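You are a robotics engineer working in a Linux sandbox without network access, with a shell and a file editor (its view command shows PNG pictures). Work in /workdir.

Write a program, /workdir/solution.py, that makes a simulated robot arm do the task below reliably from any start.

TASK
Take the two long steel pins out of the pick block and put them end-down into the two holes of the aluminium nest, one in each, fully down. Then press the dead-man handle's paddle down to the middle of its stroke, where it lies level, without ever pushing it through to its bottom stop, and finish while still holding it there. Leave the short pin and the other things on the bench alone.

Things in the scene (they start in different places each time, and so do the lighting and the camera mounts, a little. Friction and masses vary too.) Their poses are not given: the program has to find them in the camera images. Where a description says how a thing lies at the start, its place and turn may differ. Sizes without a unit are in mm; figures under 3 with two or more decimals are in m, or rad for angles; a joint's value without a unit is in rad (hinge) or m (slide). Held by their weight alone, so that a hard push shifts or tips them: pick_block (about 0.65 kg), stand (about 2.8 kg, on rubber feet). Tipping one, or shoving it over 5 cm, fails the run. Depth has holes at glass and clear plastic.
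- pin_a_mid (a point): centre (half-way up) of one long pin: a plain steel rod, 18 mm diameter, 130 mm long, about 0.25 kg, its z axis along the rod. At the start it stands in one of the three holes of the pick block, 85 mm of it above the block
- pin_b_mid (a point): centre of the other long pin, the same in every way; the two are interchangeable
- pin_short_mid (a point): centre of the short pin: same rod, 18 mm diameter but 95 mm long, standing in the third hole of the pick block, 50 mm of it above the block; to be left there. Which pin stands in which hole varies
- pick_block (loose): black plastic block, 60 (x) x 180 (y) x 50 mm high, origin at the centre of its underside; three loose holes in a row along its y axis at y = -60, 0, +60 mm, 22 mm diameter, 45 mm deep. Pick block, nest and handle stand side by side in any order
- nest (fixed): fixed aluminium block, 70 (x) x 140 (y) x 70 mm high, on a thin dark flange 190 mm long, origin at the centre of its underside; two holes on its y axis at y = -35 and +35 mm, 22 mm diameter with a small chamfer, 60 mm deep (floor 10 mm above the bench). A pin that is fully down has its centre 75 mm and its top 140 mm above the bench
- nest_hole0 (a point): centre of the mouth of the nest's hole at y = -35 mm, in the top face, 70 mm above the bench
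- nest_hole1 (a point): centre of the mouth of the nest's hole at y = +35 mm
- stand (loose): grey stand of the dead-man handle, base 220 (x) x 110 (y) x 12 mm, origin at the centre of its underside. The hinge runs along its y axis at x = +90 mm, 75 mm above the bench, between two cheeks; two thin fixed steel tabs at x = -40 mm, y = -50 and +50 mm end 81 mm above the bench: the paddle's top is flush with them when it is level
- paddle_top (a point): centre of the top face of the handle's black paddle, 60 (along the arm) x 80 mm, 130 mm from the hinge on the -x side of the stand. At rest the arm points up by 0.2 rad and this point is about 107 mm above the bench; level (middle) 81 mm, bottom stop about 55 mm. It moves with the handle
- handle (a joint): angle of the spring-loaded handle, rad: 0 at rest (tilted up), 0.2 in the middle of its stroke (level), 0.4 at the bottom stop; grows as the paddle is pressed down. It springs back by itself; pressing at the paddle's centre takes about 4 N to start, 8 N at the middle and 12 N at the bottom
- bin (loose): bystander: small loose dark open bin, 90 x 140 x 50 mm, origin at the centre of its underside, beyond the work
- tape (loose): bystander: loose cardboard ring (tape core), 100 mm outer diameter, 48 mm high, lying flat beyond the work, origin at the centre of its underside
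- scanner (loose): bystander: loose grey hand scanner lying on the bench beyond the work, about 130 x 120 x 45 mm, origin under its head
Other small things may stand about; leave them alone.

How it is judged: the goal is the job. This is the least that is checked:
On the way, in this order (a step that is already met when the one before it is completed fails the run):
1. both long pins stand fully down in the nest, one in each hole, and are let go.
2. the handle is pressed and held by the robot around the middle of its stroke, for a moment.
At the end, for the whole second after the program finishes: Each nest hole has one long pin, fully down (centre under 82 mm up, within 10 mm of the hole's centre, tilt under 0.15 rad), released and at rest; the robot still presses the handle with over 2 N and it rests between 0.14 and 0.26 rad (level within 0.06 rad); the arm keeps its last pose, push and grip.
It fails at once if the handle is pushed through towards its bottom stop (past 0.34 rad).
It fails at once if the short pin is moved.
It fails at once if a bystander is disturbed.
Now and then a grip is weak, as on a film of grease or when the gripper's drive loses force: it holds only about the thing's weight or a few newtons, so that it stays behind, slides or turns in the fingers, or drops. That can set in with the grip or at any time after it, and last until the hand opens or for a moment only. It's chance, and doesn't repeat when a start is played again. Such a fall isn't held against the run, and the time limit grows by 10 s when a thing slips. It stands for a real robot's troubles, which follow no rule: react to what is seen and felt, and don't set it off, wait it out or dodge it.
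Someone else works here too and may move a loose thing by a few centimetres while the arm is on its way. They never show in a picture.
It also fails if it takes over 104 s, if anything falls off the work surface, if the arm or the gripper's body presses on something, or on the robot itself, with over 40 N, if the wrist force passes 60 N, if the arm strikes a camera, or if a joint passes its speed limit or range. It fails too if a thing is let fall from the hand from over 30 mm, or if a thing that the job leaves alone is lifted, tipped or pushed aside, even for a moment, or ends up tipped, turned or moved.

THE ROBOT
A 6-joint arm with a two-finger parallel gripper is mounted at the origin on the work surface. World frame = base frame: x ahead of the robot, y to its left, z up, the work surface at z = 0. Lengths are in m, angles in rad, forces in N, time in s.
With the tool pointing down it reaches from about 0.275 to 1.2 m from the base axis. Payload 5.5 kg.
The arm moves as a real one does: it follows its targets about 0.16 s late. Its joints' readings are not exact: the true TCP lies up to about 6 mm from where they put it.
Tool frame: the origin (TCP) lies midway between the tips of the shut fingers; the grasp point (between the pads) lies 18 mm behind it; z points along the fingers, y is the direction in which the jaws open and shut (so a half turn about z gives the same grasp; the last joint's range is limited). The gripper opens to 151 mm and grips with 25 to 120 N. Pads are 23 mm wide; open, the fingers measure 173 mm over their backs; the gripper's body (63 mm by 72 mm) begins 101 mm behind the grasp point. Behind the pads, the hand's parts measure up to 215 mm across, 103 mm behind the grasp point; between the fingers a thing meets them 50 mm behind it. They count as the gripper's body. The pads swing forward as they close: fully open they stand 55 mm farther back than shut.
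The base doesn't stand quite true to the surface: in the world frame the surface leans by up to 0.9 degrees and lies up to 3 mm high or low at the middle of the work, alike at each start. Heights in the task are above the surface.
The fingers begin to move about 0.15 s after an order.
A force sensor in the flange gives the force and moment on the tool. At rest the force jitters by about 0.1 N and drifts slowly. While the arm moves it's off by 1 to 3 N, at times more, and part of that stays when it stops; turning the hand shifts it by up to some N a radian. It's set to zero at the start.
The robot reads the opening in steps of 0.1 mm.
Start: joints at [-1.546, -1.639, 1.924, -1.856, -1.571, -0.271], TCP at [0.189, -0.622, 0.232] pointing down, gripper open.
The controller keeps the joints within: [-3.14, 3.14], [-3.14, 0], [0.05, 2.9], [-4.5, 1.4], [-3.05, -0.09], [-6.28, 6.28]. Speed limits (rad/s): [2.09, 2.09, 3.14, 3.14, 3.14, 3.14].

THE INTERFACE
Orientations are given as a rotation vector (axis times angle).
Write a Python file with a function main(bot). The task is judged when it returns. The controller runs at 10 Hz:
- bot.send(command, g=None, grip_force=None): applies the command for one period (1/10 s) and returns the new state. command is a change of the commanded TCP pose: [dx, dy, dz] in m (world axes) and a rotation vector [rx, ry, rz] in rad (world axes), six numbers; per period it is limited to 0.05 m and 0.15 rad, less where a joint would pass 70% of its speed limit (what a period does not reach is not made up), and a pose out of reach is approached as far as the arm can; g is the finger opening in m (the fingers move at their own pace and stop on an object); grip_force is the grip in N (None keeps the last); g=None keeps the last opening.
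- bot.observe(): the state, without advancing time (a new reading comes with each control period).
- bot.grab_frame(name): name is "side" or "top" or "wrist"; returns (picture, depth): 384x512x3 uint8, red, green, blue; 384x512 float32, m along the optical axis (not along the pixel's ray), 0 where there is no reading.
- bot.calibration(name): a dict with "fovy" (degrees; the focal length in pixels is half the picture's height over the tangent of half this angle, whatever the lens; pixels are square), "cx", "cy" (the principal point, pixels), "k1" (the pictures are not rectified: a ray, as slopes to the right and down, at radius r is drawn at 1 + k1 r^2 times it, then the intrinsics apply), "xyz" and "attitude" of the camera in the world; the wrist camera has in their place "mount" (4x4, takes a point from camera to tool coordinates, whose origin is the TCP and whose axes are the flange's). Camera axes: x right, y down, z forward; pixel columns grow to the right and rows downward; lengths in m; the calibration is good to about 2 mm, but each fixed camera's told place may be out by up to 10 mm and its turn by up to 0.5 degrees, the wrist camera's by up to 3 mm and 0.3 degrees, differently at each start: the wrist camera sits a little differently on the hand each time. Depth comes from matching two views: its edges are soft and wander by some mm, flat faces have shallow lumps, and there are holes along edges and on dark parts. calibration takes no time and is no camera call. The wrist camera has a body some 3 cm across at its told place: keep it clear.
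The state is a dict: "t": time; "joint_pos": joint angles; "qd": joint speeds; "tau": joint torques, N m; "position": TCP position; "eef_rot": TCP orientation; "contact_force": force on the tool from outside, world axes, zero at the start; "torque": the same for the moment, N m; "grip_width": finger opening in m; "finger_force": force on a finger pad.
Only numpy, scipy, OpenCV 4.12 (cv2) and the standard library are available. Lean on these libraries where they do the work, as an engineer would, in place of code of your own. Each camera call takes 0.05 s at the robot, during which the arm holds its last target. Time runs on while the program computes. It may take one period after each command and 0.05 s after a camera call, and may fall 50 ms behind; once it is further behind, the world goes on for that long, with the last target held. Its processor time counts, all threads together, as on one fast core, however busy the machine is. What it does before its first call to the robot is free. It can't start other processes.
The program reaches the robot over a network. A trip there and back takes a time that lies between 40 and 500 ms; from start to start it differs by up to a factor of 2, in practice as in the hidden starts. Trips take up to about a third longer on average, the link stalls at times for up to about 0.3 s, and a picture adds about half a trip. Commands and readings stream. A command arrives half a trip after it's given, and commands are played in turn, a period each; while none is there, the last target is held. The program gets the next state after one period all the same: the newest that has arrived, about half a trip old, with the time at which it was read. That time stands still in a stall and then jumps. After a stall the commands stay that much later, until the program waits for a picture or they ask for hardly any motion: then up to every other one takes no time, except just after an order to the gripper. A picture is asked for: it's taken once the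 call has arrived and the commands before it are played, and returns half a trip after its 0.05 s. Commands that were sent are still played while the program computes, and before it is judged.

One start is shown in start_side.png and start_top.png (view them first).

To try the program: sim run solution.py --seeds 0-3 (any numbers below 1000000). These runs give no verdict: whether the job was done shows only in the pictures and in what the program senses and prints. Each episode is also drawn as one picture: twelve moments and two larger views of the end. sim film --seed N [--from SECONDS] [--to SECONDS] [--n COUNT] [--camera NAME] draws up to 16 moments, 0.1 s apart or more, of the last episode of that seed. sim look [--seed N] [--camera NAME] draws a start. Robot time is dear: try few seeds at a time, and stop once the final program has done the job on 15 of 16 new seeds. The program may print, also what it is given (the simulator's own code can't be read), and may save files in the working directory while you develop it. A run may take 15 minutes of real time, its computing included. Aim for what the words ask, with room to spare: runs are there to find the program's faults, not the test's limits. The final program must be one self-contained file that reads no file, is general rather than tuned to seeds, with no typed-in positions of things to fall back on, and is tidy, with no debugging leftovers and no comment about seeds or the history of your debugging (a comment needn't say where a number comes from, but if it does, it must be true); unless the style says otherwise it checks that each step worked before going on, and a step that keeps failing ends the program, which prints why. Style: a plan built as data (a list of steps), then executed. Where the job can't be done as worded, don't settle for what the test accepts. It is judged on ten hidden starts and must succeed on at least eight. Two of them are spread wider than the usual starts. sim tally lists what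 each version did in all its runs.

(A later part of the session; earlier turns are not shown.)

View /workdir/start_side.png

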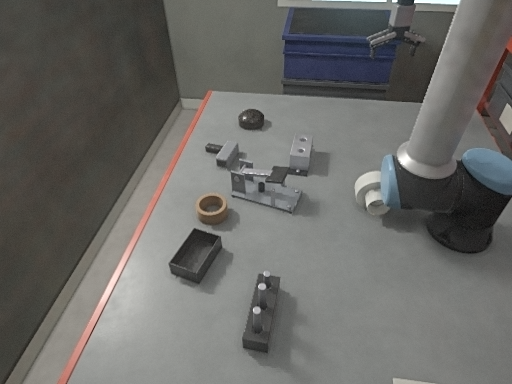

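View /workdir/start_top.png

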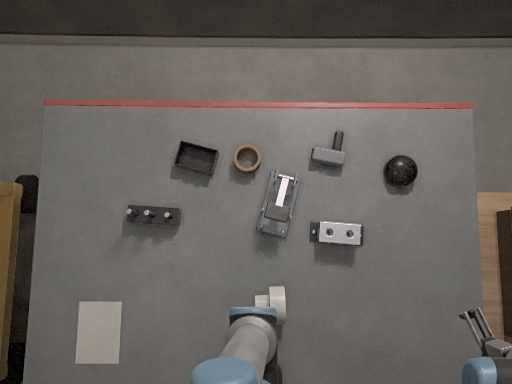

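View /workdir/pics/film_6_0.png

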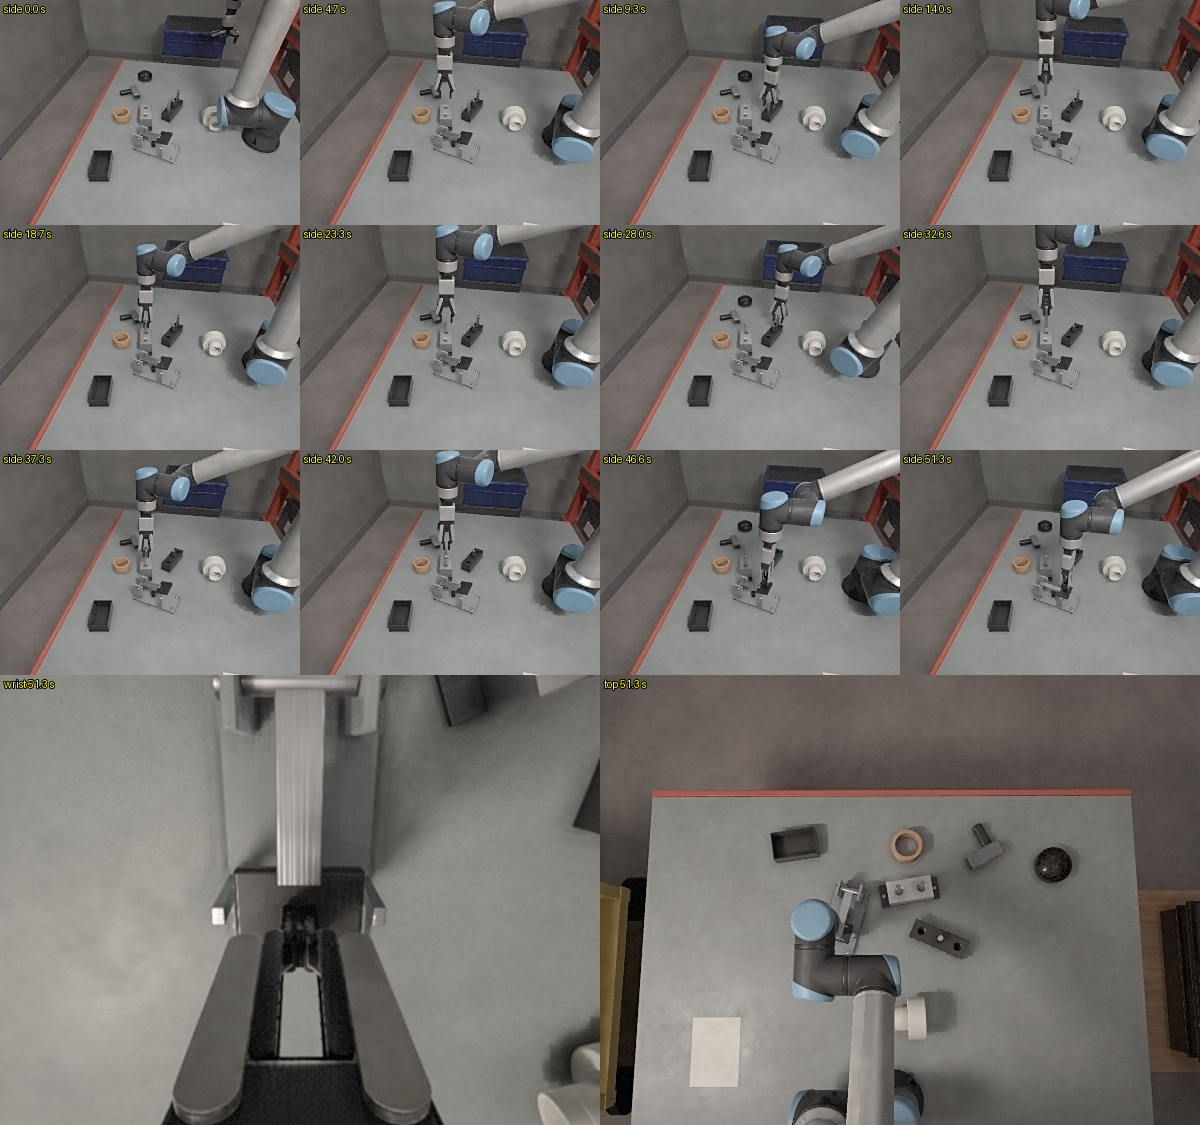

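```bash
cd /workdir; sed -i "s|fn='data/r_%d.pkl'%.*; print|fn='data/r_%d.pkl'%(int(r.F[0]['f'][0].astype(int).sum()+_tm.time()*1000)%100000); print|" wrap.py; cat solution.py wrap.py > dev.py; sim run dev.py --seeds 3-10 | cut -c1-330
```

```text
seed 3: ran (53.48 s, 0.43 s of it while the program computed)
  peaks (forces smoothed over 0.04 s; joint_speed as a share of its limit): {'wrist_N': 23.36, 'joint_speed': 0.33}; upsets: ['stand was moved 25 mm at 27.2 s']
  printed:
      measure the nest nest [ 530.6 -384.  -223. ] jc 0.1 None
      lift pin 1 nest [ 530.6 -384.  -223. ] jc 0.1 (array([ -1.4,  -0.2, -50.6]), array([0.01 , 0.003, 1.   ]))
      align pin 1 nest [ 530.  -384.5 -229.9] jc 0.1 (array([ -1.3,  -0.4, -50.3]), array([0.006, 0.007, 1.   ]))
      insert pin 1 nest [ 530.  -384.5 -229.9] jc 0.1 (array([ -1.3,  -0.4, -50.3]), array([0.006, 0.007, 1.   ]))
      lift pin 2 nest [ 530.  -384.5 -229.9] jc 0.1 (array([ -1.8,  -0.2, -50.2]), array([0.007, 0.004, 1.   ]))
      align pin 2 nest [ 531.  -383.  -234.4] jc 0.1 (array([ -2. ,  -0.2, -50.2]), array([0.01 , 0.005, 1.   ]))
      insert pin 2 nest [ 531.  -383.  -234.4] jc 0.1 (array([ -2. ,  -0.2, -50.2]), array([0.01 , 0.005, 1.   ]))
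    handle held at 0.191 rad with 7.4 N
    done after 52.0 s
    survey bench@0.0 measure nest@0.0 find1@2.7 reach1@5.9 grip1@9.1 lift1@9.9 carry1@10.8 align1@13.7 insert1@16.4 let go of1@21.1 check1@22.2 find2@23.8 reach2@26.4 grip2@29.3 lift2@30.1 carry2@31.0 align2@34.2 insert2@36.6 let go of2@41.3 check2@42.4 find paddle@43.3 press paddle@48.9
      insert pin 1 max lat 3.9  z 18.5
      insert pin 2 max lat 4.9  z 20.7
    data/r_73971.pkl
seed 4: ran (52.29 s, 0.45 s of it while the program computed)
  peaks (forces smoothed over 0.04 s; joint_speed as a share of its limit): {'wrist_N': 23.22, 'joint_speed': 0.51}
  printed:
      measure the nest nest [ 638.5   83.8 -214.2] jc 0.3 None
      lift pin 1 nest [ 638.5   83.8 -214.2] jc 0.3 (array([ -1.6,   0.7, -50.6]), array([ 0.01 , -0.006,  1.   ]))
      align pin 1 nest [ 637.4   82.7 -214.2] jc 0.3 (array([ -1.4,   0.4, -50.5]), array([ 0.008, -0.001,  1.   ]))
      insert pin 1 nest [ 637.4   82.7 -214.2] jc 0.3 (array([ -1.4,   0.4, -50.5]), array([ 0.008, -0.001,  1.   ]))
      lift pin 2 nest [ 637.4   82.7 -214.2] jc 0.3 (array([ -1.4,   0.4, -50.4]), array([ 0.005, -0.003,  1.   ]))
      align pin 2 nest [ 638.3   84.4 -219.3] jc 0.3 (array([ -1.3,   0.4, -50.4]), array([ 0.002, -0.004,  1.   ]))
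      insert pin 2 nest [ 638.3   84.4 -219.3] jc 0.3 (array([ -1.3,   0.4, -50.4]), array([ 0.002, -0.004,  1.   ]))
    handle held at 0.199 rad with 7.0 N
    done after 50.9 s
    survey bench@0.0 measure nest@0.0 find1@4.8 reach1@6.8 grip1@10.1 lift1@10.9 carry1@11.8 align1@13.8 insert1@16.4 let go of1@21.1 check1@22.2 find2@23.8 reach2@25.5 grip2@28.3 lift2@29.1 carry2@30.1 align2@32.1 insert2@34.7 let go of2@39.8 check2@40.9 find paddle@41.9 press paddle@46.4
      insert pin 1 max lat 4.3  z 16.6
      insert pin 2 max lat 4.6  z 19.1
    data/r_20781.pkl
seed 5: ran (58.19 s, 0.31 s of it while the program computed)
  peaks (forces smoothed over 0.04 s; joint_speed as a share of its limit): {'wrist_N': 21.95, 'joint_speed': 0.47}
  printed:
      measure the nest nest [ 551.3  228.2 -311.6] jc 0.9 None
      lift pin 1 nest [ 551.3  228.2 -311.6] jc 0.9 (array([ -1.3,   1.8, -50.8]), array([-0.009, -0.014,  1.   ]))
      align pin 1 nest [ 551.2  227.2 -317.2] jc 0.9 (array([ -1.6,   1.6, -50.8]), array([-0.006, -0.008,  1.   ]))
      insert pin 1 nest [ 551.2  227.2 -317.2] jc 0.9 (array([ -1.6,   1.6, -50.8]), array([-0.006, -0.008,  1.   ]))
      lift pin 2 nest [ 551.2  227.2 -317.2] jc 0.9 (array([ -1.6,   1.5, -50.5]), array([ 0.013, -0.01 ,  1.   ]))
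      align pin 2 nest [ 551.6  228.6 -315.6] jc 0.9 (array([ -1.4,   0.9, -50.5]), array([ 0.009, -0.003,  1.   ]))
      insert pin 2 nest [ 551.6  228.6 -315.6] jc 0.9 (array([ -1.4,   0.9, -50.5]), array([ 0.009, -0.003,  1.   ]))
    handle held at 0.199 rad with 8.5 N
    done after 56.8 s
    survey bench@0.0 measure nest@0.0 find1@5.1 reach1@8.3 grip1@11.3 lift1@12.2 carry1@13.2 align1@15.8 insert1@18.5 let go of1@23.2 check1@24.3 find2@26.0 reach2@28.7 grip2@31.7 lift2@32.6 carry2@33.6 align2@36.7 insert2@39.7 let go of2@44.4 check2@45.5 find paddle@46.6 press paddle@51.7
      insert pin 1 max lat 4.0  z 18.0
      insert pin 2 max lat 1.9  z 12.0
    data/r_55602.pkl
seed 6: ran (66.68 s, 0.57 s of it while the program computed)
  peaks (forces smoothed over 0.04 s; joint_speed as a share of its limit): {'wrist_N': 24.29, 'joint_speed': 0.52}
  printed:
      measure the nest nest [ 459.3  326.1 -111.2] jc 0.6 None
    15.6 s, lift pin 1: the pin slides in the fingers
      lift pin 1 nest [ 459.3  326.1 -111.2] jc 0.6 (array([ -1.7,   0.6, -50.3]), array([0.004, 0.   , 1.   ]))
      align pin 1 nest [ 458.2  325.2 -113.5] jc 0.6 (array([ -1.6,   0.7, -50.2]), array([0.001, 0.003, 1.   ]))
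      insert pin 1 nest [ 458.2  325.2 -113.5] jc 0.6 (array([ -1.6,   0.7, -50.2]), array([0.001, 0.003, 1.   ]))
      lift pin 2 nest [ 458.2  325.2 -113.5] jc 0.6 (array([ -1.2,   0.6, -50.5]), array([0.004, 0.003, 1.   ]))
      align pin 2 nest [ 459.   327.  -110.8] jc 0.6 (array([ -1. ,   1. , -50.5]), array([ 0.001, -0.002,  1.   ]))
      insert pin 2 nest [ 459.   327.  -110.8] jc 0.6 (array([ -1. ,   1. , -50.5]), array([ 0.001, -0.002,  1.   ]))
    handle held at 0.193 rad with 8.5 N
    done after 65.3 s
    survey bench@0.0 measure nest@0.0 find1@6.0 reach1@9.4 grip1@12.4 lift1@13.2 find1@15.6 reach1@16.6 grip1@19.6 lift1@20.5 carry1@21.4 align1@24.4 insert1@26.9 let go of1@31.6 check1@32.7 find2@34.4 reach2@37.3 grip2@40.4 lift2@41.2 carry2@42.2 align2@46.0 insert2@48.9 let go of2@53.5 check2@54.6 find paddle@55.6 press paddle
      insert pin 1 max lat 5.7  z 20.0
      insert pin 2 max lat 2.4  z 15.0
    data/r_43492.pkl
seed 7: ran (54.04 s, 0.46 s of it while the program computed)
  peaks (forces smoothed over 0.04 s; joint_speed as a share of its limit): {'wrist_N': 23.51, 'joint_speed': 0.29}
  printed:
      measure the nest nest [517.7  28.2 236.8] jc -0.5 None
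      lift pin 1 nest [517.7  28.2 236.8] jc -0.5 (array([ -1.5,  -0.6, -50.3]), array([-0.   , -0.002,  1.   ]))
      align pin 1 nest [517.   27.2 232.6] jc -0.5 (array([ -1.6,  -0.7, -50.4]), array([ 0.001, -0.001,  1.   ]))
      insert pin 1 nest [517.   27.2 232.6] jc -0.5 (array([ -1.6,  -0.7, -50.4]), array([ 0.001, -0.001,  1.   ]))
      lift pin 2 nest [517.   27.2 232.6] jc -0.5 (array([ -1.5,  -0.8, -50.4]), array([0.007, 0.002, 1.   ]))
      align pin 2 nest [517.4  29.1 231.2] jc -0.5 (array([ -1.2,  -0.6, -50.4]), array([-0.   ,  0.001,  1.   ]))
      insert pin 2 nest [517.4  29.1 231.2] jc -0.5 (array([ -1.2,  -0.6, -50.4]), array([-0.   ,  0.001,  1.   ]))
    handle held at 0.198 rad with 8.6 N
    done after 52.6 s
    survey bench@0.0 measure nest@0.0 find1@4.4 reach1@6.9 grip1@10.0 lift1@10.9 carry1@11.9 align1@14.0 insert1@16.9 let go of1@21.7 check1@22.8 find2@24.5 reach2@26.5 grip2@29.9 lift2@30.8 carry2@31.8 align2@34.3 insert2@37.0 let go of2@41.8 check2@42.9 find paddle@44.0 press paddle@47.9
      insert pin 1 max lat 3.8  z 18.0
      insert pin 2 max lat 2.8  z 16.5
    data/r_6061.pkl
seed 8: ran (58.03 s, 0.36 s of it while the program computed)
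  peaks (forces smoothed over 0.04 s; joint_speed as a share of its limit): {'wrist_N': 24.25, 'joint_speed': 0.35}; upsets: ['stand was moved 16 mm at 50.1 s']
  printed:
      measure the nest nest [ 448.5 -285.1  -81.7] jc -0.5 None
      lift pin 1 nest [ 448.5 -285.1  -81.7] jc -0.5 (array([ -1.6,  -0.8, -50.4]), array([ 0.01 , -0.002,  1.   ]))
      align pin 1 nest [ 448.5 -285.5  -81.4] jc -0.5 (array([ -1.4,  -0.7, -50.6]), array([ 0.008, -0.001,  1.   ]))
      insert pin 1 nest [ 448.5 -285.5  -81.4] jc -0.5 (array([ -1.4,  -0.7, -50.6]), array([ 0.008, -0.001,  1.   ]))
      lift pin 2 nest [ 448.5 -285.5  -81.4] jc -0.5 (array([ -1.6,  -0.4, -50.5]), array([ 0.02 , -0.002,  1.   ]))
      align pin 2 nest [ 449.  -283.6  -82.3] jc -0.5 (array([ -1.5,  -0.5, -50.6]), array([ 0.015, -0.001,  1.   ]))
      insert pin 2 nest [ 449.  -283.6  -82.3] jc -0.5 (array([ -1.5,  -0.5, -50.6]), array([ 0.015, -0.001,  1.   ]))
    handle held at 0.199 rad with 9.0 N
    done after 56.4 s
    survey bench@0.0 measure nest@0.0 find1@3.0 reach1@6.8 grip1@10.1 lift1@10.9 carry1@12.0 align1@15.4 insert1@18.5 let go of1@23.2 check1@24.3 find2@26.0 reach2@29.3 grip2@32.3 lift2@33.2 carry2@34.2 align2@37.5 insert2@40.3 let go of2@45.1 check2@46.2 find paddle@47.2 press paddle@51.8
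      insert pin 1 max lat 3.0  z 15.2
      insert pin 2 max lat 4.1  z 18.9
    data/r_89526.pkl
seed 9: ran (52.68 s, 0.28 s of it while the program computed)
  peaks (forces smoothed over 0.04 s; joint_speed as a share of its limit): {'wrist_N': 23.57, 'joint_speed': 0.32}; upsets: ['stand was moved 22 mm at 45.2 s']
  printed:
      measure the nest nest [556.  -28.9 302.7] jc 1.4 None
      lift pin 1 nest [556.  -28.9 302.7] jc 1.4 (array([ -1.7,   1.9, -50.3]), array([-0.009, -0.004,  1.   ]))
      align pin 1 nest [555.4 -29.7 302.8] jc 1.4 (array([ -1.4,   2.1, -50.2]), array([-0.012, -0.006,  1.   ]))
      insert pin 1 nest [555.4 -29.7 302.8] jc 1.4 (array([ -1.4,   2.1, -50.2]), array([-0.012, -0.006,  1.   ]))
      lift pin 2 nest [555.4 -29.7 302.8] jc 1.4 (array([ -1.4,   2.4, -50.5]), array([ 0.005, -0.011,  1.   ]))
      align pin 2 nest [555.4 -27.7 301. ] jc 1.4 (array([ -1.5,   2.1, -50.4]), array([ 0.005, -0.003,  1.   ]))
      insert pin 2 nest [555.4 -27.7 301. ] jc 1.4 (array([ -1.5,   2.1, -50.4]), array([ 0.005, -0.003,  1.   ]))
    handle held at 0.199 rad with 8.5 N
    done after 51.3 s
    survey bench@0.0 measure nest@0.0 find1@3.9 reach1@6.4 grip1@9.3 lift1@10.2 carry1@11.2 align1@13.4 insert1@16.1 let go of1@20.9 check1@22.1 find2@23.8 reach2@25.9 grip2@29.0 lift2@29.8 carry2@30.7 align2@33.5 insert2@36.1 let go of2@40.9 check2@42.1 find paddle@43.1 press paddle@46.9
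      insert pin 1 max lat 3.0  z 17.2
      insert pin 2 max lat 2.4  z 14.2
    data/r_4199.pkl
seed 10: ran (54.04 s, 0.22 s of it while the program computed)
  peaks (forces smoothed over 0.04 s; joint_speed as a share of its limit): {'wrist_N': 20.17, 'joint_speed': 0.28}
  printed:
      measure the nest nest [459.2  40.3 250.1] jc -2.0 None
      lift pin 1 nest [459.2  40.3 250.1] jc -2.0 (array([ -1.8,  -2.7, -50.3]), array([0.002, 0.011, 1.   ]))
      align pin 1 nest [458.7  39.3 244.1] jc -2.0 (array([ -1.9,  -2.2, -50.3]), array([0.004, 0.006, 1.   ]))
      insert pin 1 nest [458.7  39.3 244.1] jc -2.0 (array([ -1.9,  -2.2, -50.3]), array([0.004, 0.006, 1.   ]))
      lift pin 2 nest [458.7  39.3 244.1] jc -2.0 (array([ -1.7,  -1.6, -50.3]), array([ 0.014, -0.007,  1.   ]))
      align pin 2 nest [458.9  41.2 244.6] jc -2.0 (array([ -1.9,  -1.7, -50.4]), array([ 0.014, -0.004,  1.   ]))
      insert pin 2 nest [458.9  41.2 244.6] jc -2.0 (array([ -1.9,  -1.7, -50.4]), array([ 0.014, -0.004,  1.   ]))
    handle held at 0.199 rad with 8.1 N
    done after 52.6 s
    survey bench@0.0 measure nest@0.0 find1@4.6 reach1@7.4 grip1@10.5 lift1@11.3 carry1@12.3 align1@14.5 insert1@17.4 let go of1@22.1 check1@23.2 find2@24.9 reach2@27.0 grip2@30.0 lift2@30.9 carry2@31.9 align2@34.3 insert2@37.2 let go of2@41.9 check2@43.1 find paddle@44.1 press paddle@47.8
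      insert pin 1 max lat 2.7  z 12.9
      insert pin 2 max lat 3.2  z 15.0
    data/r_7601.pkl
seed 3 drawn, picture: /workdir/pics/film_14_3.png
seed 4 drawn, picture: /workdir/pics/film_14_4.png
seed 5 drawn, picture: /workdir/pics/film_14_5.png
seed 6 drawn, picture: /workdir/pics/film_14_6.png
seed 7 drawn, picture: /workdir/pics/film_14_7.png
seed 8 drawn, picture: /workdir/pics/film_14_8.png
seed 9 drawn, picture: /workdir/pics/film_14_9.png
seed 10 drawn, picture: /workdir/pics/film_14_10.png
8 run
```

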